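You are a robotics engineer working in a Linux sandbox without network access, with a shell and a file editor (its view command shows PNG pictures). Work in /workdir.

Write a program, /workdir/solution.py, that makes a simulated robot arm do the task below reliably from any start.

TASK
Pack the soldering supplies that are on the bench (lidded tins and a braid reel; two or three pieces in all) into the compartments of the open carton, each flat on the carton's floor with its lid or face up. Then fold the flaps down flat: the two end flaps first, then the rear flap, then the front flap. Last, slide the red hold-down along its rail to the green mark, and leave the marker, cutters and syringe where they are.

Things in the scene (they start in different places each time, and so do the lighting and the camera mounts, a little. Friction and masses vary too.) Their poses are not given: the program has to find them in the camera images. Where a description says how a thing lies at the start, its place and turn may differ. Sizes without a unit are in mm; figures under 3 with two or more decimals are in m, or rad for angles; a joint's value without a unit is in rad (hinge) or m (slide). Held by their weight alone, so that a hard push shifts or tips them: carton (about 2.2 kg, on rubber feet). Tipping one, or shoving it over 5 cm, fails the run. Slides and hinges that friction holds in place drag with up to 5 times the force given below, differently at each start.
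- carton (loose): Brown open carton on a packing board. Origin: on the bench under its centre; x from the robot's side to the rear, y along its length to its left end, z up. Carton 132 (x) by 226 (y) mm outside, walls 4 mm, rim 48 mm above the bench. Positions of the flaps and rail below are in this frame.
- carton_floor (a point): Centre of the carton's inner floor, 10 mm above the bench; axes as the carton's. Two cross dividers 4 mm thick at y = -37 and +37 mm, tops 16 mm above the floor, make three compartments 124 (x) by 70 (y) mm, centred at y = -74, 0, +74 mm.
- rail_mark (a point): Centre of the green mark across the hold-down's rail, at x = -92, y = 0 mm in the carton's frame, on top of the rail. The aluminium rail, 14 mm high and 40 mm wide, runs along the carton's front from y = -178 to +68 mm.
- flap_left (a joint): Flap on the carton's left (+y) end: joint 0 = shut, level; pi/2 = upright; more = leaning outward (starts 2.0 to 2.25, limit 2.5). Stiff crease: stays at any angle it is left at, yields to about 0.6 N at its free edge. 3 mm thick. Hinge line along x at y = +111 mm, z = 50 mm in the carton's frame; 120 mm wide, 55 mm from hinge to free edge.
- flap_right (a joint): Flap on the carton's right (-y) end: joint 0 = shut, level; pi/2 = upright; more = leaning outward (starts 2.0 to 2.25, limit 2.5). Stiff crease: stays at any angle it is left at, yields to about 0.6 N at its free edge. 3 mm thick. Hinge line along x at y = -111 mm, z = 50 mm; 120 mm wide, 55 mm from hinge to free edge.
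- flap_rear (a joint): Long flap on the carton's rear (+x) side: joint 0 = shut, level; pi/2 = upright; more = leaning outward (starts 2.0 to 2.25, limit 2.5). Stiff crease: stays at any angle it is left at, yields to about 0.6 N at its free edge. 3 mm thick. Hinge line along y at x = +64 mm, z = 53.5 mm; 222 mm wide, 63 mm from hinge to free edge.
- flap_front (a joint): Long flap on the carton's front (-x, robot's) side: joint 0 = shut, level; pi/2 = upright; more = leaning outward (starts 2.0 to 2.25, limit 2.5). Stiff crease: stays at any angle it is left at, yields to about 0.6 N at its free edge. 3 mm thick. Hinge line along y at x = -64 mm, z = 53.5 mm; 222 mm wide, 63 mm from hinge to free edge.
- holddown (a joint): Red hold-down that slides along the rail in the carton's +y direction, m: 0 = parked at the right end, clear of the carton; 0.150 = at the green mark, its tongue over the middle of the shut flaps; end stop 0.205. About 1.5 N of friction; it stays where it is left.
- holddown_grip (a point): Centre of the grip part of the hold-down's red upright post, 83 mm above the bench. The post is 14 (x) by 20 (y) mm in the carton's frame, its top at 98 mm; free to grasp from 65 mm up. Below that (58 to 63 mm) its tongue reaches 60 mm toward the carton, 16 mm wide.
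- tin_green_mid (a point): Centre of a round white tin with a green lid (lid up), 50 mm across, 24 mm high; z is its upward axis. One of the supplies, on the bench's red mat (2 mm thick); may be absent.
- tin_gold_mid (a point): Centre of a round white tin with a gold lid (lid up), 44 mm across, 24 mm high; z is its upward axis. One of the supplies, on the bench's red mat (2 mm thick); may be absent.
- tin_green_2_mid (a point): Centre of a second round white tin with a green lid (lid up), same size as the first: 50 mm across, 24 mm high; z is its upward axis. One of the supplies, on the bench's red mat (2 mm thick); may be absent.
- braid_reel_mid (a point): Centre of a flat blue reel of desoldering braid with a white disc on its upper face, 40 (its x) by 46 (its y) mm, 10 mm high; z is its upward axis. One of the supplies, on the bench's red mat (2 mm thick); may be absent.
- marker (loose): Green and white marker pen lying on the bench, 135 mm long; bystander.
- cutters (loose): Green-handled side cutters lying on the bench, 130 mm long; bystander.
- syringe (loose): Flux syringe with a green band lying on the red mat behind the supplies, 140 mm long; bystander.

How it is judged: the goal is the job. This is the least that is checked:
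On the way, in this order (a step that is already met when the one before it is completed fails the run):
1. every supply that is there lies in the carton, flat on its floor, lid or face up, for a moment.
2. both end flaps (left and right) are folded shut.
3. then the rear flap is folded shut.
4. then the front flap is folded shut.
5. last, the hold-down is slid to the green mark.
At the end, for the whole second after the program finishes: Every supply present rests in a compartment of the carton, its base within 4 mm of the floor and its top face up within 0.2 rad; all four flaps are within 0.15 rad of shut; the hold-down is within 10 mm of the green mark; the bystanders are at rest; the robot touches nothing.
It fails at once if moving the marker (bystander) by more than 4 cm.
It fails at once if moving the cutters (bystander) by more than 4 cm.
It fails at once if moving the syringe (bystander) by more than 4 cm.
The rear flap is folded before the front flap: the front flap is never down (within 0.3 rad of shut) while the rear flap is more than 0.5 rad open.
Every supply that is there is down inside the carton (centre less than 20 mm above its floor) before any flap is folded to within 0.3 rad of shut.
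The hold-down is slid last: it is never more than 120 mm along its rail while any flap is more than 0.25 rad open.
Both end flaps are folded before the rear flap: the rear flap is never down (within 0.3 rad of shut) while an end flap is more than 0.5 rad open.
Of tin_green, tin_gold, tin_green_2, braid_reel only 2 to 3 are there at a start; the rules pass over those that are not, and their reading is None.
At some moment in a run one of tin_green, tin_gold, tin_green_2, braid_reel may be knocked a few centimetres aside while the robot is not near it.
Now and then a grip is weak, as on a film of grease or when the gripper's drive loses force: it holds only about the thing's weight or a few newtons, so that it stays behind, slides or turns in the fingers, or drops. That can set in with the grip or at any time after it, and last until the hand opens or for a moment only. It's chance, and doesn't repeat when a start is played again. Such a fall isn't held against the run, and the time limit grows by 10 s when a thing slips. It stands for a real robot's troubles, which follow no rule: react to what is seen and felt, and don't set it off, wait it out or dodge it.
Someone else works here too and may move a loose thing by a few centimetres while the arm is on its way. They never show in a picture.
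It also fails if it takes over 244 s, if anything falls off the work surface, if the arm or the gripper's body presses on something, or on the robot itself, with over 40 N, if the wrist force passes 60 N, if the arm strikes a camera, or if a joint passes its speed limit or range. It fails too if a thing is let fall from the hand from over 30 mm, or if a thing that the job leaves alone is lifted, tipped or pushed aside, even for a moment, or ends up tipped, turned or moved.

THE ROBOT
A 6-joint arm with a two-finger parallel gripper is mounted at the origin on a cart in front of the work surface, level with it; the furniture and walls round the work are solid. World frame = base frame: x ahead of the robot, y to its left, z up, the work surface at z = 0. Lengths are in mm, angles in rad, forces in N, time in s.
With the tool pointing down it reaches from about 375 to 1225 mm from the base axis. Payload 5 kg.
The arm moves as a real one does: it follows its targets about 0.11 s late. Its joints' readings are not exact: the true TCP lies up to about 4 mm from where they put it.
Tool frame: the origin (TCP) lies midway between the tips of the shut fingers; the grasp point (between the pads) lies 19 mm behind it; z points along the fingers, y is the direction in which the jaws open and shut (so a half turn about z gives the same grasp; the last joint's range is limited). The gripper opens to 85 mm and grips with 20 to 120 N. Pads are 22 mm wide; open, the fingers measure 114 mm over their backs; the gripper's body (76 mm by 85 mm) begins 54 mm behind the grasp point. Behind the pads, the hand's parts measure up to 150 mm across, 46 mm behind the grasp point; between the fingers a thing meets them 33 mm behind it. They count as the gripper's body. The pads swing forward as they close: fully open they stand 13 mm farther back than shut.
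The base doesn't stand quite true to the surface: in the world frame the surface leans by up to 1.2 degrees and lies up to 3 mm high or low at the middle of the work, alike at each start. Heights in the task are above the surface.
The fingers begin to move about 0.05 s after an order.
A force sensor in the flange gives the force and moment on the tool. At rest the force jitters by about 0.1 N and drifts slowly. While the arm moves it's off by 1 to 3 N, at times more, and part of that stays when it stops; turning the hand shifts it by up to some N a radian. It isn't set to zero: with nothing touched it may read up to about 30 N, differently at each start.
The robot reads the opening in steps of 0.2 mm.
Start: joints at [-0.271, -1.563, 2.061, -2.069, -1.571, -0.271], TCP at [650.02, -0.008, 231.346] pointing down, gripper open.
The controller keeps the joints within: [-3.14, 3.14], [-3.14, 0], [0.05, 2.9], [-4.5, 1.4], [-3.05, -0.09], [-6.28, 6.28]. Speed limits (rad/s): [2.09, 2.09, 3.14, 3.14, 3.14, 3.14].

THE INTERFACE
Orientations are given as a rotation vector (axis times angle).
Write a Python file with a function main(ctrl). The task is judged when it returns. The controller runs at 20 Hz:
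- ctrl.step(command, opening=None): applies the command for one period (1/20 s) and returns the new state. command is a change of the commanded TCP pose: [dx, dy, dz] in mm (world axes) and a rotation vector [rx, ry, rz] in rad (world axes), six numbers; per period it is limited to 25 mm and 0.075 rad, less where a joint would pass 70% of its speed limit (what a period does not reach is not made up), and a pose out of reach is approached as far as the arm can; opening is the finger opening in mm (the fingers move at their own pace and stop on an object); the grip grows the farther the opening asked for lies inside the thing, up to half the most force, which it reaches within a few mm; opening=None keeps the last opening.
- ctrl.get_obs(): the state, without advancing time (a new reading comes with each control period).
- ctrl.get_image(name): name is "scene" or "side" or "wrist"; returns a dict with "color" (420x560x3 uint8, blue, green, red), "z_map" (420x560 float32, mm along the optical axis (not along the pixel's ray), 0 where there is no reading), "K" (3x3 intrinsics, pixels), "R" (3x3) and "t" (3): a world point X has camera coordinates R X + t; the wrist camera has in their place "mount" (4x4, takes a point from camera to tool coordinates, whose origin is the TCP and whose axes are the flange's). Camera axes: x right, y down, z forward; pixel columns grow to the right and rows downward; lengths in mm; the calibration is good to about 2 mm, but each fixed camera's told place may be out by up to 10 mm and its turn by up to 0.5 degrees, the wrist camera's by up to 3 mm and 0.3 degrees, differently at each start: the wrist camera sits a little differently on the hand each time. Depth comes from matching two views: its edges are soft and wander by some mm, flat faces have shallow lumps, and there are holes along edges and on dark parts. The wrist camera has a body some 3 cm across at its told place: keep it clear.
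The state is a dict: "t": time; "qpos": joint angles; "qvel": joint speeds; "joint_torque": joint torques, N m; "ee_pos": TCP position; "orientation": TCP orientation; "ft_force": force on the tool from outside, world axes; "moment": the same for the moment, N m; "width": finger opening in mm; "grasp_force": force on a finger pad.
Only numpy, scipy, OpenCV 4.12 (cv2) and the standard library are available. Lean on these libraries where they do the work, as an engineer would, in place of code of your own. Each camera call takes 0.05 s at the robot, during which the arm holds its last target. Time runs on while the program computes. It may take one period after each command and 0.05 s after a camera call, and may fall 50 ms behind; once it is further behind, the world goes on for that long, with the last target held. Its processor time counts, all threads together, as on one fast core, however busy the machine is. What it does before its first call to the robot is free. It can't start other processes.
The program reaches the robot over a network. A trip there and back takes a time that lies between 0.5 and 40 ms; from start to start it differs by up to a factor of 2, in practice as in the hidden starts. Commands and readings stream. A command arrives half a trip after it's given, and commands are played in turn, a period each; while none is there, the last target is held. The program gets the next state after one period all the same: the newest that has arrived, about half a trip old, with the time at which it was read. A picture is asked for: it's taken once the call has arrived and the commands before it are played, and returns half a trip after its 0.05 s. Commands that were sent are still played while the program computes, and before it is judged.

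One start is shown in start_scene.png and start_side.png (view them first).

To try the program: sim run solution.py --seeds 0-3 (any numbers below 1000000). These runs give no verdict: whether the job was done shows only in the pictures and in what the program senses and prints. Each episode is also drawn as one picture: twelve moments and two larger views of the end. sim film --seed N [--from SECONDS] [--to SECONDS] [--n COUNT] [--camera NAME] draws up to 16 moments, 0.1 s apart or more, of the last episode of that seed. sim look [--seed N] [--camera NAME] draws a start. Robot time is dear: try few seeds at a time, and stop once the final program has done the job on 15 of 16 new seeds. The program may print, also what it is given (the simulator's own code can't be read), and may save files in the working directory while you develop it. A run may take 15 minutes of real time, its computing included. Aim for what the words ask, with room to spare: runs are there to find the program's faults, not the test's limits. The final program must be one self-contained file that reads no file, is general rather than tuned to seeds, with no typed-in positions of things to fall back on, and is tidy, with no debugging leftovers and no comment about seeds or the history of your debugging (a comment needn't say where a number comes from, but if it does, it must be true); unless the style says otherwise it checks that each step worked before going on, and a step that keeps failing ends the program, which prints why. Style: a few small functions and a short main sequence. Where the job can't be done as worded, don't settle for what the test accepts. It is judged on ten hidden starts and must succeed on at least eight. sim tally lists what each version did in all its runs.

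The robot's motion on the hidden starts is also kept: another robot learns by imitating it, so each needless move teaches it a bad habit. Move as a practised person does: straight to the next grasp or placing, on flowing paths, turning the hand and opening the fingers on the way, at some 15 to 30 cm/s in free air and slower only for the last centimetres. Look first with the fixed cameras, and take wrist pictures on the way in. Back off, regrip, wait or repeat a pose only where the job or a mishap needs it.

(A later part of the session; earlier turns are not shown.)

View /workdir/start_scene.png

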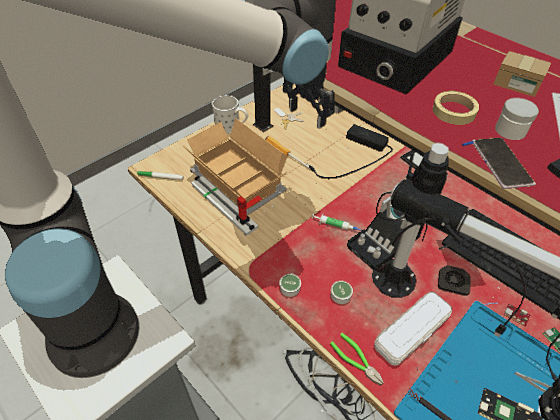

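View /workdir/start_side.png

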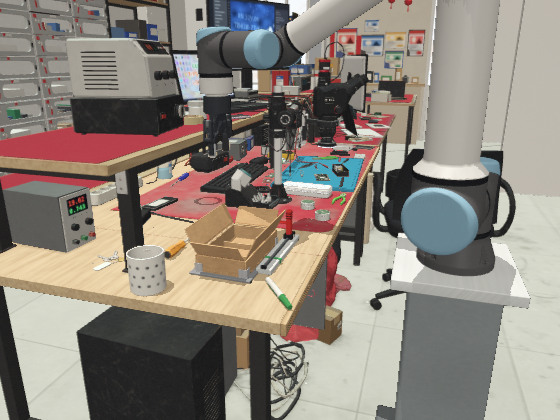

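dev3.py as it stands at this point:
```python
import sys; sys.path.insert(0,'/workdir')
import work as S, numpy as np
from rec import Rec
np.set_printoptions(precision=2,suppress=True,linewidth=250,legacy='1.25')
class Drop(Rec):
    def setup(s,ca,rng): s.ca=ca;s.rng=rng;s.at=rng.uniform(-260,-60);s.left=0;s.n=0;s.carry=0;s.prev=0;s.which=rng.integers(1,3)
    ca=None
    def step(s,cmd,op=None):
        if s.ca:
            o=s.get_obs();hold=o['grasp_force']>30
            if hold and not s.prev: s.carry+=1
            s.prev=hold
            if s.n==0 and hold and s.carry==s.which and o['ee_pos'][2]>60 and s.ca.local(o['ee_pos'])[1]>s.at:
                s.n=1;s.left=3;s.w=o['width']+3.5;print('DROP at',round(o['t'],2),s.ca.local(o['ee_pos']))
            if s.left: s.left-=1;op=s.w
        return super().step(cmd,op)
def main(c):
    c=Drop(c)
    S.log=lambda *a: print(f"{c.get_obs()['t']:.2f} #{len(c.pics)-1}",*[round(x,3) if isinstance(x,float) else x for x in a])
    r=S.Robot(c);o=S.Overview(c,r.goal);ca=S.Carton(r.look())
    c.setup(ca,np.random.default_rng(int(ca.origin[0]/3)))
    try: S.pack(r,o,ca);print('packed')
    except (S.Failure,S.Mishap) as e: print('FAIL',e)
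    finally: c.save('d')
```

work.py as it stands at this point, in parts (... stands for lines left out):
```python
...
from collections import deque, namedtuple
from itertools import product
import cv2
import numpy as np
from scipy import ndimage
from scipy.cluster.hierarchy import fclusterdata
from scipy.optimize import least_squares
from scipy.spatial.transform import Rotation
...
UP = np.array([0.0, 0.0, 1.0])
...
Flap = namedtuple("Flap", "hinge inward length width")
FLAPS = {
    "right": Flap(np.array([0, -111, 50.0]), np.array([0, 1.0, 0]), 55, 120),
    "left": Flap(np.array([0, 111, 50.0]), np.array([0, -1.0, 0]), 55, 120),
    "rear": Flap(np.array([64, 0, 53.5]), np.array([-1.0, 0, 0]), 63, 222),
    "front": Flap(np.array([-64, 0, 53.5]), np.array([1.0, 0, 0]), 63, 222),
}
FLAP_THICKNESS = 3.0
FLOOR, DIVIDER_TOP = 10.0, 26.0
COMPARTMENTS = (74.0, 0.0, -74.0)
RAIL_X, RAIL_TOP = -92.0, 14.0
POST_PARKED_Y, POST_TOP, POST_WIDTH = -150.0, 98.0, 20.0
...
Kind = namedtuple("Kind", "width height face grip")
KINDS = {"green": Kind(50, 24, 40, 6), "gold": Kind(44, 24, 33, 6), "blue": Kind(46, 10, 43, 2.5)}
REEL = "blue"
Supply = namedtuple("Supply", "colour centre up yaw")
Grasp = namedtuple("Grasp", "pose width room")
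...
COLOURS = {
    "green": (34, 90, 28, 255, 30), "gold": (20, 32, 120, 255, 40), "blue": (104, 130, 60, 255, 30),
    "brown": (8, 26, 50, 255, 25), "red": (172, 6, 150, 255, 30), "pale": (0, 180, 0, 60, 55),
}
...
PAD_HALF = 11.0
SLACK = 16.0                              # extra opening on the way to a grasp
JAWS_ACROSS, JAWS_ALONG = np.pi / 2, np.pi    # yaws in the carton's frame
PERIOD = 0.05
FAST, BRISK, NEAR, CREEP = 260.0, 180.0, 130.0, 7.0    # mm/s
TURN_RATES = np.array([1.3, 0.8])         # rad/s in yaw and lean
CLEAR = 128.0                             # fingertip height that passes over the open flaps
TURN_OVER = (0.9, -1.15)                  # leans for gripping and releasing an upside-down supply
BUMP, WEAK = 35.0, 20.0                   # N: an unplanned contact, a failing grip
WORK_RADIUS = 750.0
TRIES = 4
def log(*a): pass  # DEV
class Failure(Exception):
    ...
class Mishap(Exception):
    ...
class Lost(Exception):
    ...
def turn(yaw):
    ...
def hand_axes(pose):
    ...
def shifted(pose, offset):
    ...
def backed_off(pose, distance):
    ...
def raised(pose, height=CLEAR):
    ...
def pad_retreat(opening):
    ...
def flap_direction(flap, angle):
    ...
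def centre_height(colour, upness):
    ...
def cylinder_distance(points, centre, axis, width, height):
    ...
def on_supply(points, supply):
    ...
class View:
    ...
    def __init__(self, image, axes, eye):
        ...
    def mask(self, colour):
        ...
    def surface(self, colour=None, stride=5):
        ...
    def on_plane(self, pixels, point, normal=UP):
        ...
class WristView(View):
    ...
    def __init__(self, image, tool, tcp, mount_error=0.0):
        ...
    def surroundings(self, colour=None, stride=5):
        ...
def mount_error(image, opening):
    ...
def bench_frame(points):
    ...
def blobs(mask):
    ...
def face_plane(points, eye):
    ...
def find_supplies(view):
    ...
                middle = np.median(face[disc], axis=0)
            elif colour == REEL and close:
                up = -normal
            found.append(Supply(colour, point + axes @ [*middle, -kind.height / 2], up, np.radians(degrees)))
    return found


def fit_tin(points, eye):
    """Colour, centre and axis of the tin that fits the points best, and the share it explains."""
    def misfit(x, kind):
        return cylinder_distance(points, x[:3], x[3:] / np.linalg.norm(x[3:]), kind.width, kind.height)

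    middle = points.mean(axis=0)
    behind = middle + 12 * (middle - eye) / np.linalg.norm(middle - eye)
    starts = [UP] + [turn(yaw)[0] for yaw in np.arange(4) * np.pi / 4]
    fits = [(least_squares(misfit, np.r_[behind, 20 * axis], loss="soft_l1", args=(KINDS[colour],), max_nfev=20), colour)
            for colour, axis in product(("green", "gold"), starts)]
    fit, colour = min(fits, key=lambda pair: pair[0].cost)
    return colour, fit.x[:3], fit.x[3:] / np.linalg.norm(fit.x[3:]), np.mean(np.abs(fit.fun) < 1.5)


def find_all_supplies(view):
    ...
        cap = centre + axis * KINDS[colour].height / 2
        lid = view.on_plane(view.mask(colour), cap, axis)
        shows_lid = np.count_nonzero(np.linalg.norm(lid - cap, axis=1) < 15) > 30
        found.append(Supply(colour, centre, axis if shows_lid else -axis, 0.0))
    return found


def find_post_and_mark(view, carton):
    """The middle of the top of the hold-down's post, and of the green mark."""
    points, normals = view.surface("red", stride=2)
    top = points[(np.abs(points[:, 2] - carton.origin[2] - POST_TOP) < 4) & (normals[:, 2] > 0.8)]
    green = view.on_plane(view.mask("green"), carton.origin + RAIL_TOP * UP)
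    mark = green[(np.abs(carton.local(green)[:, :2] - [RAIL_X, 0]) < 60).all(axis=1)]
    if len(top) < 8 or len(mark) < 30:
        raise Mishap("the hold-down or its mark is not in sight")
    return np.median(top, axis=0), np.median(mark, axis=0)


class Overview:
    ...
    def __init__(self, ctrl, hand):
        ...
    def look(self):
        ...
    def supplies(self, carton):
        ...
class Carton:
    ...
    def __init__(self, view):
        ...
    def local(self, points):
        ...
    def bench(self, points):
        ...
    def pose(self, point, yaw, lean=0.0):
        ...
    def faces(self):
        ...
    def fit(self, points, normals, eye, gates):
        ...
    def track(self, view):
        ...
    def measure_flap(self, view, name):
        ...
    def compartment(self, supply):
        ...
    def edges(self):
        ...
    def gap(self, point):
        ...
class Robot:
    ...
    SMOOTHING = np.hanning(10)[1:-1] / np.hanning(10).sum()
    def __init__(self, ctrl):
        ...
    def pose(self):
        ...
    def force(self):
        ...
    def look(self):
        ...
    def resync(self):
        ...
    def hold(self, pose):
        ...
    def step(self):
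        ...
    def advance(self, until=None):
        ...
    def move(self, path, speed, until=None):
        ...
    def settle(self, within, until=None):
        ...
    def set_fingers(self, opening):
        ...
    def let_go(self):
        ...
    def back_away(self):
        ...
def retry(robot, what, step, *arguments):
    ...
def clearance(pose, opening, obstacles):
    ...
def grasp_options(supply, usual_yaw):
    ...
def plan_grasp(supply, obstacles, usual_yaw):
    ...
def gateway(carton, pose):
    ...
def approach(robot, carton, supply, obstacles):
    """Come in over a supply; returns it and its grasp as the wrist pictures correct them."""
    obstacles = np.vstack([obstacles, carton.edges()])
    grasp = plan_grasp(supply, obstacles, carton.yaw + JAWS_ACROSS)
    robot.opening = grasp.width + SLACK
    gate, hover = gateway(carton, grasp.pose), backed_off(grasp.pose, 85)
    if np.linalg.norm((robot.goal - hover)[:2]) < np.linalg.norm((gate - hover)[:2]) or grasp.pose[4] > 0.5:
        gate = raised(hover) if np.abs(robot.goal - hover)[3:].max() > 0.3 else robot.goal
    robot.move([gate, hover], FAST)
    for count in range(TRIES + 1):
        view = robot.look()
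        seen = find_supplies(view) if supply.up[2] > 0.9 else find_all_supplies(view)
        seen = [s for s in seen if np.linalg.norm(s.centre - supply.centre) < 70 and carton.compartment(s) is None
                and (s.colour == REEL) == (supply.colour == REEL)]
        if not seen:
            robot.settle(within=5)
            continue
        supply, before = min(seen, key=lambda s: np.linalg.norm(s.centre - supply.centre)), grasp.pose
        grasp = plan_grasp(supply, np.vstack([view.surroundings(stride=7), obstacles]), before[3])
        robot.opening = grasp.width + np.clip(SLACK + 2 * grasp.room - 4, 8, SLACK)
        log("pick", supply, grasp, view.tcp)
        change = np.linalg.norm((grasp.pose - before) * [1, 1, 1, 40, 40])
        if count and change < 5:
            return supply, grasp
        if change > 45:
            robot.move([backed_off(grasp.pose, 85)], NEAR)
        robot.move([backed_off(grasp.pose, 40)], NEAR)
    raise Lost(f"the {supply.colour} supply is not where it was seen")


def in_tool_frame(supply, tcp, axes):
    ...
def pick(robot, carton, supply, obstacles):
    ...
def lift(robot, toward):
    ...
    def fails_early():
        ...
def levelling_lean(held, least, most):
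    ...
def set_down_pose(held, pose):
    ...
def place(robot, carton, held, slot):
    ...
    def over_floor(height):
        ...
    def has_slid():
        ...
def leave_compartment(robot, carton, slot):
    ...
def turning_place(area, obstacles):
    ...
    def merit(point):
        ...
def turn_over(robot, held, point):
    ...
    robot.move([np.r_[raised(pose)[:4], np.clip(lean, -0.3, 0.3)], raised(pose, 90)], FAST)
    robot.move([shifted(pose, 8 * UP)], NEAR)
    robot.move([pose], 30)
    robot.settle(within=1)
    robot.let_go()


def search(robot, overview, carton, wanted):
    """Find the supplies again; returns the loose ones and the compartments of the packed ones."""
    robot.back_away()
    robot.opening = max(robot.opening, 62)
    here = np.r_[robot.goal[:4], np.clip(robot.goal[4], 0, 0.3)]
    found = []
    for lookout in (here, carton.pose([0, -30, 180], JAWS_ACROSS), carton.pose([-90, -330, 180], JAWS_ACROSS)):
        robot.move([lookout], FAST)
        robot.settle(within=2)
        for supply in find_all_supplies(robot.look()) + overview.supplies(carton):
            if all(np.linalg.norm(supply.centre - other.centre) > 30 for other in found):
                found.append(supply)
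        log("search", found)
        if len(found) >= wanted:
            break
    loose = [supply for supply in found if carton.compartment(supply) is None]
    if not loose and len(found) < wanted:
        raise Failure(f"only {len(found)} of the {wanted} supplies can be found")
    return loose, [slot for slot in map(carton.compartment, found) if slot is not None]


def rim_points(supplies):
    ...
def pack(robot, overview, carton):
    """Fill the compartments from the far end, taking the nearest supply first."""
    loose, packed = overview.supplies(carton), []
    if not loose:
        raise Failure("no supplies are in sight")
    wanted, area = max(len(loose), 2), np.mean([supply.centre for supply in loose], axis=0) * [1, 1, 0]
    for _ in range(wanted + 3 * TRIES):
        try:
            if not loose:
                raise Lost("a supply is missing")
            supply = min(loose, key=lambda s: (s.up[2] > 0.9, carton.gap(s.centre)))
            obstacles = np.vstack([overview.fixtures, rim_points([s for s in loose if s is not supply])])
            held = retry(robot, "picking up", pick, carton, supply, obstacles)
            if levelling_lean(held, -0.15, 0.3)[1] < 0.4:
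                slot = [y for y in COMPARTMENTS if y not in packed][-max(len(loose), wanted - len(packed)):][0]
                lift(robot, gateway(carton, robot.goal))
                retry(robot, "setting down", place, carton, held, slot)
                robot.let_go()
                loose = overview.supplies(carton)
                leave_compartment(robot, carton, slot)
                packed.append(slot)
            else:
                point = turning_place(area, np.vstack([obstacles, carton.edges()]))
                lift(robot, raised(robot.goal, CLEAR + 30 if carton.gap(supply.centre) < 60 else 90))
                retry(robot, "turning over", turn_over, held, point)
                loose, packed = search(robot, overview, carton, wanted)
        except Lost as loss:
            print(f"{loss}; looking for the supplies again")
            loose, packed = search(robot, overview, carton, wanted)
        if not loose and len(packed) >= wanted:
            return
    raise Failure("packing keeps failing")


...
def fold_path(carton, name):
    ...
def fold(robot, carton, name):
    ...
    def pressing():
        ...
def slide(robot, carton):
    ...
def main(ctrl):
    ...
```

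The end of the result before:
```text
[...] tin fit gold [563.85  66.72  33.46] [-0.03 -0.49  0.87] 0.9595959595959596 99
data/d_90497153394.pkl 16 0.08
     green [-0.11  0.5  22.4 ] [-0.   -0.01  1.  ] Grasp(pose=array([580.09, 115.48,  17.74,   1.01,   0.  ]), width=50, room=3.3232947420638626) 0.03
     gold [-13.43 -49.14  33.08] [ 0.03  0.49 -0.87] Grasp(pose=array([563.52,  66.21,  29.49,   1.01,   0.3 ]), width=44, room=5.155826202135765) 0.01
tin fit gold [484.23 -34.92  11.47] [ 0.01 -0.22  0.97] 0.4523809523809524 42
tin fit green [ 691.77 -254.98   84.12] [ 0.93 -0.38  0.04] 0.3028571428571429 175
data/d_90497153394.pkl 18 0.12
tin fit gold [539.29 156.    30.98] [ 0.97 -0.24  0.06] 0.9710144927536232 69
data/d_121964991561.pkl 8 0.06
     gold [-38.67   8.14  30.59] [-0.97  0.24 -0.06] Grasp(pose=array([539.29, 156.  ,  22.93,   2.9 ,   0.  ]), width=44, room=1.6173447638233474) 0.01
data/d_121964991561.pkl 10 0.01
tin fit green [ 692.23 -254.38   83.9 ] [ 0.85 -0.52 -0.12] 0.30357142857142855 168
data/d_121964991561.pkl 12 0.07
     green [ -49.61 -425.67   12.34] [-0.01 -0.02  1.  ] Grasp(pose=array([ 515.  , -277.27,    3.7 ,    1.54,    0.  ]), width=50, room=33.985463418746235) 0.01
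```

```bash
cd /workdir; python3 - <<'E'
s=open('work.py').read()
def rep(a,b):
    global s
    assert s.count(a)==1,(s.count(a),a)
    s=s.replace(a,b)
a=s.index("def fit_tin(");b=s.index("def find_post_and_mark")
s=s[:a]+'''def fit_tin(points, eye, kind):
    """Centre and axis of the tin that fits the points best, and the share of them it explains."""
    def misfit(x):
        return cylinder_distance(points, x[:3], x[3:] / np.linalg.norm(x[3:]), kind.width, kind.height)

    middle = points.mean(axis=0)
    behind = middle + 12 * (middle - eye) / np.linalg.norm(middle - eye)
    axes = [UP] + [turn(yaw)[0] for yaw in np.arange(4) * np.pi / 4]
    fits = [least_squares(misfit, np.r_[behind, 20 * axis], loss="soft_l1", max_nfev=25) for axis in axes]
    fit = min(fits, key=lambda result: result.cost)
    return fit.x[:3], fit.x[3:] / np.linalg.norm(fit.x[3:]), np.mean(np.abs(fit.fun) < 1.5)


def find_all_supplies(view, colour):
    """The supplies in a wrist picture, including a tin of this colour on its side or upside down."""
    found, kind = find_supplies(view), KINDS[colour]
    points = view.surroundings("pale", stride=3).astype(float)
    points = points[(points[:, 2] > 18) & (points[:, 2] < 110)]
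    for supply in found:
        points = points[~on_supply(points, supply)]
    labels = fclusterdata(points, 7, "distance") if len(points) > 1 and colour != REEL else []
    for label in set(labels):
        patch = points[labels == label]
        if len(patch) < 40 or not 28 < np.ptp(patch, axis=0).max() < 64:
            continue
        centre, axis, share = fit_tin(patch, view.eye, kind)
        log("tin fit", colour, centre, axis, share, len(patch))
        if share > 0.8 and centre[2] > centre_height(colour, axis[2]) - 4:
            axis *= np.sign(axis @ (view.eye - centre))
            cap = centre + axis * kind.height / 2
            lid = view.on_plane(view.mask(colour), cap, axis)
            shows_lid = np.count_nonzero(np.linalg.norm(lid - cap, axis=1) < 15) > 30
            found.append(Supply(colour, centre, axis if shows_lid else -axis, 0.0))
    return found


'''+s[b:]
rep("else find_all_supplies(view)","else find_all_supplies(view, supply.colour)")
rep('''        seen = [s for s in seen if np.linalg.norm(s.centre - supply.centre) < 70 and carton.compartment(s) is None
                and (s.colour == REEL) == (supply.colour == REEL)]''','''        seen = [s for s in seen if s.colour == supply.colour and np.linalg.norm(s.centre - supply.centre) < 70
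                and carton.compartment(s) is None]''')
rep("def search(robot, overview, carton, wanted):","def search(robot, overview, carton, wanted, last):")
rep("find_all_supplies(robot.look())","find_all_supplies(robot.look(), last.colour)")
s=s.replace("= search(robot, overview, carton, wanted)","= search(robot, overview, carton, wanted, supply)")
open('work.py','w').write(s)
E
sim run dev3.py --seeds 40-47 > o.txt; grep -v -E ' (place|down|left|fold|angle|tin fit) |drawn' o.txt | sed "s/Supply(colour=//g; s/array//g; s/yaw=[-0-9.e]*//g" | cut -c1-260 | awk '/^seed/{d=0} /DROP|slipped|weak/{d=1} d||/^seed|peaks|packed|FAIL/'
```

```text
seed 40: ran (17.09 s, 0.32 s of it while the program computed)
  peaks (forces smoothed over 0.04 s; joint_speed as a share of its limit): {'wrist_N': 14.05, 'joint_speed': 0.5}
    DROP at 13.21 [-30.57 -47.48 134.62]
    the supply slipped out of the fingers; looking for the supplies again
    14.23 #15 search ['green', centre=([587.87, 192.09,  21.95]), up=([ 0., -0.,  1.]), ), 'gold', centre=([553.38, 133.41,  30.11]), up=([-0.01,  0.5 , -0.87]), ), 'green', centre=([ 447.39, -340.58,   11.37]), up=([0., 0., 1.]), )]
    15.03 #16 pick 'gold', centre=([553.53, 133.66,  30.3 ]), up=([ 0.01,  0.49, -0.87]), ) Grasp(pose=([553.27, 133.1 ,  22.33,   1.14,   0.3 ]), width=44, room=-10.93348697845611) [573.65 143.42 127.52]
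    15.51 #17 pick 'gold', centre=([553.9 , 133.92,  31.55]), up=([-0.03,  0.49, -0.87]), ) Grasp(pose=([553.64, 133.37,  27.58,   1.14,   0.3 ]), width=44, room=-9.618514178970361) [562.76 152.73  97.17]
    15.69 #18 pick 'gold', centre=([553.9 , 133.89,  30.04]), up=([-0.03,  0.49, -0.87]), ) Grasp(pose=([553.64, 133.33,  26.07,   1.14,   0.3 ]), width=44, room=-9.20427123235243) [560.74 149.68  81.71]
    FAIL there is no room to grip the gold supply
    saved data/d_639852053509.pkl
seed 41: ran (23.58 s, 0.12 s of it while the program computed)
  peaks (forces smoothed over 0.04 s; joint_speed as a share of its limit): {'wrist_N': 16.17, 'joint_speed': 0.49}; upsets: ['tin_green was moved 15 mm at 1.6 s']
    DROP at 13.27 [-29.86 -47.25 135.89]
    the supply slipped out of the fingers; looking for the supplies again
    14.28 #15 search ['green', centre=([533.77, 168.79,  22.4 ]), up=([-0.01, -0.01,  1.  ]), ), 'gold', centre=([541.16, 233.39,  22.54]), up=([-0.01, -0.01,  1.  ]), ), 'green', centre=([ 523.19, -324.55,   12.59]), up=([0., 0., 1.]), )]
    16.22 #16 pick 'green', centre=([ 525.84, -325.62,   11.36]), up=([-0.01,  0.01,  1.  ]), ) Grasp(pose=([ 526.38, -326.34,    5.45,    2.22,    0.3 ]), width=50, room=5.646840700365081) [ 524.58 -235.82  111.57]
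    16.69 #17 pick 'green', centre=([ 526.  , -323.08,   11.4 ]), up=([-0.01, -0.01,  1.  ]), ) Grasp(pose=([ 526.7 , -323.64,    5.32,    2.47,    0.3 ]), width=50, room=9.661951977269615) [ 519.89 -304.22   74.47]
    16.98 #18 pick 'green', centre=([ 525.68, -323.5 ,   10.88]), up=([-0., -0.,  1.]), ) Grasp(pose=([ 526.38, -324.06,    5.19,    2.47,    0.3 ]), width=50, room=10.551001872592607) [ 519.29 -313.41   52.87]
    18.02 #18 grip 47.508 59.456 [-3.17  2.9  11.27]
    packed
    saved data/d_648365053618.pkl
seed 42: ran (55.85 s, 1.0 s of it while the program computed)
  peaks (forces smoothed over 0.04 s; joint_speed as a share of its limit): {'wrist_N': 14.41, 'joint_speed': 0.51}; upsets: ['tin_green knocked at 32.7 s']
    DROP at 11.64 [ -49.87 -151.06  134.02]
    the supply slipped out of the fingers; looking for the supplies again
    12.69 #15 search ['green', centre=([579.71, 115.92,  22.71]), up=([ 0.01, -0.  ,  1.  ]), ), 'green', centre=([575.75,  65.12,  32.61]), up=([ 0.02,  0.53, -0.85]), )]
    13.03 #16 pick 'green', centre=([575.7 ,  65.23,  32.48]), up=([ 0.02,  0.53, -0.85]), ) Grasp(pose=([575.7 ,  65.23,  23.45,   1.51,   0.  ]), width=50, room=3.3347967710263555) [575.3   44.32 127.81]
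    13.51 #17 pick 'green', centre=([576.02,  65.11,  32.31]), up=([ 0.03,  0.53, -0.85]), ) Grasp(pose=([576.02,  65.11,  27.27,   1.51,   0.  ]), width=50, room=6.063593306711186) [575.88  64.45 100.11]
    14.56 #17 grip 47.286 60.77 [-1.   -1.21  3.89]
    15.16 #17 turn 'green', centre=([-0.  ,  0.  , -5.04]), up=([ 0.53, -0.  ,  0.85]), ) -1.15 1.429 [ 424.58 -278.37   30.39    1.57   -1.15]
    21.56 #19 search ['green', centre=([ 424.56, -280.62,   25.49]), up=([-0.01, -1.  , -0.05]), )]
    23.86 #21 search ['green', centre=([ 424.56, -280.62,   25.49]), up=([-0.01, -1.  , -0.05]), ), 'green', centre=([579.75, 115.86,  22.98]), up=([-0., -0.,  1.]), )]
    25.58 #22 pick 'green', centre=([ 425.02, -280.44,   25.47]), up=([ 0.04, -1.  , -0.04]), ) Grasp(pose=([ 425.02, -280.44,   16.43,    1.61,    0.  ]), width=50, room=10.1338005231028) [ 450.1  -216.42  118.13]
    26.15 #23 pick 'green', centre=([ 425.26, -280.02,   25.05]), up=([ 0.01, -1.  , -0.05]), ) Grasp(pose=([ 425.26, -280.02,   16.01,    1.58,    0.  ]), width=50, room=62.63176423674755) [ 426.34 -277.11   91.33]
    27.20 #23 grip 47.73 60.544 [ 0.5  -0.43  5.72]
    27.55 #23 turn 'green', centre=([ 0.  ,  0.  , -9.04]), up=([-1.  ,  0.  ,  0.05]), ) 0.9 0.718 [ 424.58 -290.04   25.87    1.57    0.9 ]
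    31.93 #25 search ['green', centre=([ 424.  , -279.85,   13.71]), up=([-0.02,  0.01, -1.  ]), )]
    34.03 #27 search ['green', centre=([ 424.  , -279.85,   13.71]), up=([-0.02,  0.01, -1.  ]), ), 'green', centre=([580.16, 115.75,  23.  ]), up=([ 0.  , -0.01,  1.  ]), )]
    35.83 #28 pick 'green', centre=([ 479.27, -318.7 ,   12.04]), up=([ 0.02,  0.01, -1.  ]), ) Grasp(pose=([ 479.13, -321.07,   12.25,    1.51,    0.9 ]), width=50, room=11.556085906039954) [ 435.65 -201.85  123.44]
    36.98 #29 pick 'green', centre=([ 477.63, -319.54,   11.74]), up=([-0.  ,  0.01, -1.  ]), ) Grasp(pose=([ 477.49, -321.91,   12.31,    1.51,    0.9 ]), width=50, room=12.016002760232745) [ 481.13 -262.26   58.32]
    38.08 #29 grip 47.064 60.644 [-0.31  1.03  5.74]
    38.48 #29 turn 'green', centre=([ 1.92, -0.  , -1.51]), up=([ 0.79, -0.  ,  0.62]), ) -1.15 1.086 [ 424.58 -282.37   31.34    1.57   -1.15]
    44.85 #31 search ['green', centre=([ 420.86, -312.42,   13.75]), up=([ 0.  , -0.01,  1.  ]), )]
    47.15 #33 search ['green', centre=([ 420.86, -312.42,   13.75]), up=([ 0.  , -0.01,  1.  ]), ), 'green', centre=([580.19, 115.73,  22.95]), up=([-0.  ,  0.01,  1.  ]), )]
    48.92 #34 pick 'green', centre=([ 421.77, -312.08,   13.63]), up=([-0.  , -0.01,  1.  ]), ) Grasp(pose=([ 421.77, -312.08,    4.59,    1.51,    0.  ]), width=50, room=44.817075744290115) [ 445.04 -248.42  113.49]
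    49.35 #35 pick 'green', centre=([ 420.66, -312.22,   13.36]), up=([ 0.01, -0.01,  1.  ]), ) Grasp(pose=([ 420.66, -312.22,    4.33,    1.51,    0.  ]), width=50, room=44.163192256470204) [ 422.64 -308.87   79.95]
    50.40 #35 grip 47.73 60.137 [-0.52  0.95  9.31]
    packed
    saved data/d_721787854544.pkl
seed 43: stopped at 26.60 s: the arm or the gripper's body pressed on something with over 40 N (arm wrist2 on microscope_c3) (26.6 s, 0.88 s of it while the program computed)
  peaks (forces smoothed over 0.04 s; joint_speed as a share of its limit): {'wrist_N': 30.61, 'joint_speed': 0.48}
    DROP at 5.53 [-11.43 -86.95 135.14]
    the supply slipped out of the fingers; looking for the supplies again
    6.49 #9 search ['gold', centre=([582.42, 144.42,  23.  ]), up=([ 0.,  0., -1.]), ), 'green', centre=([ 425.69, -280.04,   12.92]), up=([0., 0., 1.]), )]
    6.92 #10 pick 'gold', centre=([581.54, 144.62,  23.01]), up=([ 0.  ,  0.01, -1.  ]), ) Grasp(pose=([581.54, 144.62,  14.95,   2.01,   0.  ]), width=44, room=0.1818725043335796) [584.14 139.19 127.6 ]
    7.44 #11 pick 'gold', centre=([581.53, 144.54,  22.86]), up=([-0.  ,  0.02, -1.  ]), ) Grasp(pose=([581.53, 144.54,  22.8 ,   2.01,   0.  ]), width=44, room=2.403929242435126) [582.23 144.35  89.69]
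    7.70 #12 pick 'gold', centre=([582.08, 144.45,  21.97]), up=([-0.01,  0.01, -1.  ]), ) Grasp(pose=([582.08, 144.45,  17.91,   2.01,   0.  ]), width=44, room=0.4505557509721285) [581.92 144.53  73.61]
    9.50 #12 grip 41.514 58.531 [-5.    0.34 14.31]
    10.15 #12 turn 'gold', centre=([-0.  ,  0.  , -4.06]), up=([ 0.02, -0.  ,  1.  ]), ) 0.016 1.975 [ 428.44 -368.44   14.03    1.57    0.02]
    turning over: the hand does not reach its target
    14.90 #12 turn 'gold', centre=([-0.  ,  0.  , -4.06]), up=([ 0.02, -0.  ,  1.  ]), ) 0.016 1.975 [ 428.44 -368.44   14.03    1.57    0.02]
    17.80 #14 search ['green', centre=([ 425.36, -289.66,   13.49]), up=([ 0., -0.,  1.]), ), 'gold', centre=([ 429.32, -368.79,   17.91]), up=([-0.26, -0.09, -0.96]), )]
    19.38 #15 pick 'gold', centre=([ 429.68, -368.23,   17.2 ]), up=([-0.26, -0.06, -0.96]), ) Grasp(pose=([ 429.19, -369.76,   13.15,    1.26,    0.9 ]), width=44, room=4.177149063795802) [ 447.42 -309.12  119.37]
    19.93 #16 pick 'gold', centre=([ 428.94, -368.03,   18.2 ]), up=([-0.25, -0.05, -0.97]), ) Grasp(pose=([ 428.85, -369.64,   14.32,    1.51,    0.9 ]), width=44, room=7.905219188206274) [ 445.86 -314.15   62.15]
    20.34 #17 pick 'gold', centre=([ 429.06, -368.03,   17.87]), up=([-0.25, -0.08, -0.96]), ) Grasp(pose=([ 428.97, -369.64,   13.81,    1.51,    0.9 ]), width=44, room=7.506883255500423) [ 440.15 -331.17   43.84]
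    21.34 #17 grip 42.846 58.636 [-0.39  0.73  3.82]
    21.79 #17 turn 'gold', centre=([-2.18, -0.  , -3.79]), up=([ 0.7 , -0.25,  0.67]), ) -1.15 1.204 [ 448.44 -394.02   31.28    1.57   -1.15]
    turning over: the hand does not reach its target
    saved data/d_660500523068.pkl
seed 44: ran (25.1 s)
  peaks (forces smoothed over 0.04 s; joint_speed as a share of its limit): {'wrist_N': 16.11, 'joint_speed': 0.49}
    DROP at 14.35 [-30.72 -48.51 132.34]
    the supply slipped out of the fingers; looking for the supplies again
    15.36 #15 search ['green', centre=([584.8 , 229.46,  22.51]), up=([-0.01, -0.  ,  1.  ]), ), 'blue', centre=([591.95, 148.64,  14.35]), up=([-0.  ,  0.02,  1.  ]), ), 'gold', centre=([ 468.01, -327.66,    9.23]), up=([0., 0., 1.]), )]
    17.92 #17 pick 'gold', centre=([ 459.91, -330.13,   12.08]), up=([-0.01, -0.01,  1.  ]), ) Grasp(pose=([ 459.91, -330.13,    4.03,    1.95,    0.  ]), width=44, room=13.666536193971183) [ 468.39 -326.07   86.75]
    18.35 #18 pick 'gold', centre=([ 459.38, -329.62,   10.94]), up=([-0.  , -0.01,  1.  ]), ) Grasp(pose=([ 459.38, -329.62,    2.89,    1.95,    0.  ]), width=44, room=11.340636616952002) [ 465.97 -328.47   75.02]
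    19.45 #18 grip 41.736 59.504 [-0.98  1.67  8.42]
    packed
    saved data/d_716740457104.pkl
seed 45: ran (14.37 s)
  peaks (forces smoothed over 0.04 s; joint_speed as a share of its limit): {'wrist_N': 14.2, 'joint_speed': 0.49}
    DROP at 5.08 [ -42.88 -117.89  135.59]
    the supply slipped out of the fingers; looking for the supplies again
    5.74 #9 search ['gold', centre=([537.68,  68.56,  22.16]), up=([ 0.  , -0.02,  1.  ]), ), 'green', centre=([ 510.79, -262.32,    9.17]), up=([0., 0., 1.]), )]
    7.31 #10 pick 'green', centre=([ 515.06, -277.03,   11.91]), up=([ 0.  , -0.01,  1.  ]), ) Grasp(pose=([ 515.04, -277.49,    4.2 ,    1.54,    0.15]), width=50, room=24.898264015752865) [ 522.17 -185.22  110.99]
    7.78 #11 pick 'green', centre=([ 515.19, -278.09,   11.41]), up=([-0.01, -0.01,  1.  ]), ) Grasp(pose=([ 515.17, -278.54,    3.79,    1.54,    0.15]), width=50, room=9.503580976091131) [ 512.83 -255.48   73.06]
    8.88 #11 grip 47.508 60.058 [-1.18  1.19  8.74]
    packed
    saved data/d_683128002502.pkl
seed 46: ran (23.51 s)
  peaks (forces smoothed over 0.04 s; joint_speed as a share of its limit): {'wrist_N': 14.19, 'joint_speed': 0.45}
    the grip is too weak to lift the supply; looking for the supplies again
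    12.62 #14 search ['blue', centre=([ 455.6 , -323.19,    6.33]), up=([-0.  ,  0.01,  1.  ]), )]
    14.88 #16 search ['blue', centre=([ 455.6 , -323.19,    6.33]), up=([-0.  ,  0.01,  1.  ]), ), 'green', centre=([508.85, 119.33,  23.33]), up=([0.01, 0.01, 1.  ]), )]
    16.60 #17 pick 'blue', centre=([ 454.79, -323.77,    6.8 ]), up=([-0.  ,  0.03,  1.  ]), ) Grasp(pose=([ 454.79, -323.77,    1.34,    2.33,    0.  ]), width=46, room=13.091073602050045) [ 464.14 -255.97  112.03]
    17.02 #18 pick 'blue', centre=([ 455.92, -322.9 ,    6.32]), up=([-0.  ,  0.01,  1.  ]), ) Grasp(pose=([ 455.92, -322.9 ,    1.22,    2.34,    0.  ]), width=46, room=12.241556977159846) [ 456.05 -319.7    76.72]
    18.07 #18 grip 44.178 60.221 [-0.07  1.06  8.85]
    packed
    saved data/d_718454177349.pkl
seed 47: stopped at 52.68 s: the program stopped with an error, or used up its computing time (52.68 s, 0.06 s of it while the program computed)
  peaks (forces smoothed over 0.04 s; joint_speed as a share of its limit): {'wrist_N': 13.54, 'joint_speed': 0.51}; upsets: ['tin_green knocked at 49.2 s']
    DROP at 10.9 [ -15.47 -234.55  117.53]
    the supply slipped out of the fingers; looking for the supplies again
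    11.59 #14 search ['green', centre=([549.75, -50.19,   5.06]), up=([0., 0., 1.]), ), 'blue', centre=([ 483.6 , -280.44,    3.2 ]), up=([0., 0., 1.]), )]
    12.62 #16 search ['green', centre=([549.75, -50.19,   5.06]), up=([0., 0., 1.]), ), 'blue', centre=([ 483.6 , -280.44,    3.2 ]), up=([0., 0., 1.]), ), 'green', centre=([573.67, 176.51,  23.52]), up=([-0.02,  0.  ,  1.  ]), )]
    the green supply is not where it was seen; looking for the supplies again
    14.68 #23 search ['blue', centre=([ 484.82, -283.76,    4.46]), up=([-0.02,  0.04,  1.  ]), ), 'green', centre=([550.26, -51.54,   5.76]), up=([0., 0., 1.]), )]
    15.67 #25 search ['blue', centre=([ 484.82, -283.76,    4.46]), up=([-0.02,  0.04,  1.  ]), ), 'green', centre=([550.26, -51.54,   5.76]), up=([0., 0., 1.]), ), 'green', centre=([573.69, 176.6 ,  23.45]), up=([-0.01, -0.01,  1.  ]), )]
    the green supply is not where it was seen; looking for the supplies again
    17.73 #32 search ['blue', centre=([ 484.63, -285.21,    4.3 ]), up=([-0.03,  0.04,  1.  ]), ), 'green', centre=([550.2 , -51.6 ,   5.86]), up=([0., 0., 1.]), )]
    18.76 #34 search ['blue', centre=([ 484.63, -285.21,    4.3 ]), up=([-0.03,  0.04,  1.  ]), ), 'green', centre=([550.2 , -51.6 ,   5.86]), up=([0., 0., 1.]), ), 'green', centre=([573.68, 176.29,  23.47]), up=([-0.01, -0.01,  1.  ]), )]
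    the green supply is not where it was seen; looking for the supplies again
    20.82 #41 search ['blue', centre=([ 484.38, -284.28,    4.07]), up=([-0.  ,  0.03,  1.  ]), ), 'green', centre=([550.72, -51.09,   5.02]), up=([0., 0., 1.]), )]
    21.85 #43 search ['blue', centre=([ 484.38, -284.28,    4.07]), up=([-0.  ,  0.03,  1.  ]), ), 'green', centre=([550.72, -51.09,   5.02]), up=([0., 0., 1.]), ), 'green', centre=([573.69, 176.57,  23.56]), up=([-0.02,  0.  ,  1.  ]), )]
    the green supply is not where it was seen; looking for the supplies again
    23.92 #50 search ['blue', centre=([ 484.69, -284.19,    4.53]), up=([-0.01,  0.07,  1.  ]), ), 'green', centre=([548.53, -53.25,   8.61]), up=([0., 0., 1.]), )]
    24.90 #52 search ['blue', centre=([ 484.69, -284.19,    4.53]), up=([-0.01,  0.07,  1.  ]), ), 'green', centre=([548.53, -53.25,   8.61]), up=([0., 0., 1.]), ), 'green', centre=([573.78, 176.49,  23.44]), up=([-0.02,  0.  ,  1.  ]), )]
    the green supply is not where it was seen; looking for the supplies again
    26.97 #59 search ['blue', centre=([ 484.46, -284.01,    4.14]), up=([-0.01,  0.05,  1.  ]), ), 'green', centre=([549.29, -52.5 ,   7.35]), up=([0., 0., 1.]), )]
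    28.00 #61 search ['blue', centre=([ 484.46, -284.01,    4.14]), up=([-0.01,  0.05,  1.  ]), ), 'green', centre=([549.29, -52.5 ,   7.35]), up=([0., 0., 1.]), ), 'green', centre=([573.67, 176.65,  23.56]), up=([-0.01, -0.01,  1.  ]), )]
    the green supply is not where it was seen; looking for the supplies again
    30.06 #68 search ['blue', centre=([ 484.72, -284.22,    4.4 ]), up=([-0.03,  0.04,  1.  ]), ), 'green', centre=([550.72, -51.09,   5.  ]), up=([0., 0., 1.]), )]
    31.09 #70 search ['blue', centre=([ 484.72, -284.22,    4.4 ]), up=([-0.03,  0.04,  1.  ]), ), 'green', centre=([550.72, -51.09,   5.  ]), up=([0., 0., 1.]), ), 'green', centre=([573.61, 176.25,  23.57]), up=([-0.01, -0.01,  1.  ]), )]
    the green supply is not where it was seen; looking for the supplies again
    33.15 #77 search ['blue', centre=([ 484.57, -284.42,    4.26]), up=([0.  , 0.04, 1.  ]), ), 'green', centre=([549.58, -52.21,   6.87]), up=([0., 0., 1.]), )]
    34.12 #79 search ['blue', centre=([ 484.57, -284.42,    4.26]), up=([0.  , 0.04, 1.  ]), ), 'green', centre=([549.58, -52.21,   6.87]), up=([0., 0., 1.]), ), 'green', centre=([573.68, 176.3 ,  23.29]), up=([-0.01, -0.  ,  1.  ]), )]
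    the green supply is not where it was seen; looking for the supplies again
    36.19 #86 search ['blue', centre=([ 484.55, -284.28,    4.08]), up=([-0.03,  0.03,  1.  ]), ), 'green', centre=([550.43, -51.37,   5.48]), up=([0., 0., 1.]), )]
    37.23 #88 search ['blue', centre=([ 484.55, -284.28,    4.08]), up=([-0.03,  0.03,  1.  ]), ), 'green', centre=([550.43, -51.37,   5.48]), up=([0., 0., 1.]), ), 'green', centre=([573.57, 176.32,  23.56]), up=([-0.01, -0.01,  1.  ]), )]
    the green supply is not where it was seen; looking for the supplies again
    39.28 #95 search ['blue', centre=([ 484.5 , -284.79,    4.18]), up=([0.01, 0.02, 1.  ]), ), 'green', centre=([549.74, -52.05,   6.62]), up=([0., 0., 1.]), )]Traceback (most recent call last):
      File "/workdir/dev3.py", line 24, in main
        finally: c.save('d')
                 ~~~~~~^^^^^
      File "/workdir/rec.py", line 10, in save
        f=f'data/{tag}_{time.time_ns()%10**12}.pkl';pickle.dump((s.log,s.pics),open(f,'wb'));print('saved',f)
                                                    ~~~~~~~~~~~^^^^^^^^^^^^^^^^^^^^^^^^^^^^^
    OSError: [Errno 27] File too large
    
    40.32 #97 search ['blue', centre=([ 484.5 , -284.79,    4.18]), up=([0.01, 0.02, 1.  ]), ), 'green', centre=([549.74, -52.05,   6.62]), up=([0., 0., 1.]), ), 'green', centre=([573.66, 176.3 ,  23.57]), up=([-0.01, -0.01,  1.  ]), )]
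    the green supply is not where it was seen; looking for the supplies again
    42.38 #104 search ['blue', centre=([ 484.42, -284.39,    3.92]), up=([-0.02,  0.01,  1.  ]), ), 'green', centre=([549.45, -52.34,   7.09]), up=([0., 0., 1.]), )]
    43.41 #106 search ['blue', centre=([ 484.42, -284.39,    3.92]), up=([-0.02,  0.01,  1.  ]), ), 'green', centre=([549.45, -52.34,   7.09]), up=([0., 0., 1.]), ), 'green', centre=([573.7 , 176.57,  23.46]), up=([-0.02, -0.01,  1.  ]), )]
    the green supply is not where it was seen; looking for the supplies again
    45.47 #113 search ['blue', centre=([ 484.43, -284.81,    3.79]), up=([0.02, 0.04, 1.  ]), ), 'green', centre=([549.36, -52.42,   7.23]), up=([0., 0., 1.]), )]
    46.50 #115 search ['blue', centre=([ 484.43, -284.81,    3.79]), up=([0.02, 0.04, 1.  ]), ), 'green', centre=([549.36, -52.42,   7.23]), up=([0., 0., 1.]), ), 'green', centre=([573.6 , 176.61,  23.53]), up=([-0.01, -0.  ,  1.  ]), )]
    the green supply is not where it was seen; looking for the supplies again
    48.56 #122 search ['blue', centre=([ 484.69, -284.13,    4.38]), up=([-0.01,  0.03,  1.  ]), ), 'green', centre=([549.96, -51.84,   6.26]), up=([0., 0., 1.]), )]
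    49.59 #124 search ['blue', centre=([ 484.69, -284.13,    4.38]), up=([-0.01,  0.03,  1.  ]), ), 'green', centre=([549.96, -51.84,   6.26]), up=([0., 0., 1.]), ), 'green', centre=([573.66, 176.62,  23.54]), up=([-0.01, -0.  ,  1.  ]), ), 'green', centre=([6
    the green supply is not where it was seen; looking for the supplies again
    51.65 #131 search ['blue', centre=([ 484.1 , -284.42,    4.39]), up=([0.02, 0.04, 1.  ]), ), 'green', centre=([616.04, -49.56,   8.7 ]), up=([0., 0., 1.]), )]
    52.67 #133 search ['blue', centre=([ 484.1 , -284.42,    4.39]), up=([0.02, 0.04, 1.  ]), ), 'green', centre=([616.04, -49.56,   8.7 ]), up=([0., 0., 1.]), ), 'green', centre=([573.61, 176.61,  23.56]), up=([-0.01, -0.  ,  1.  ]), )]
    FAIL packing keeps failing
8 run
```

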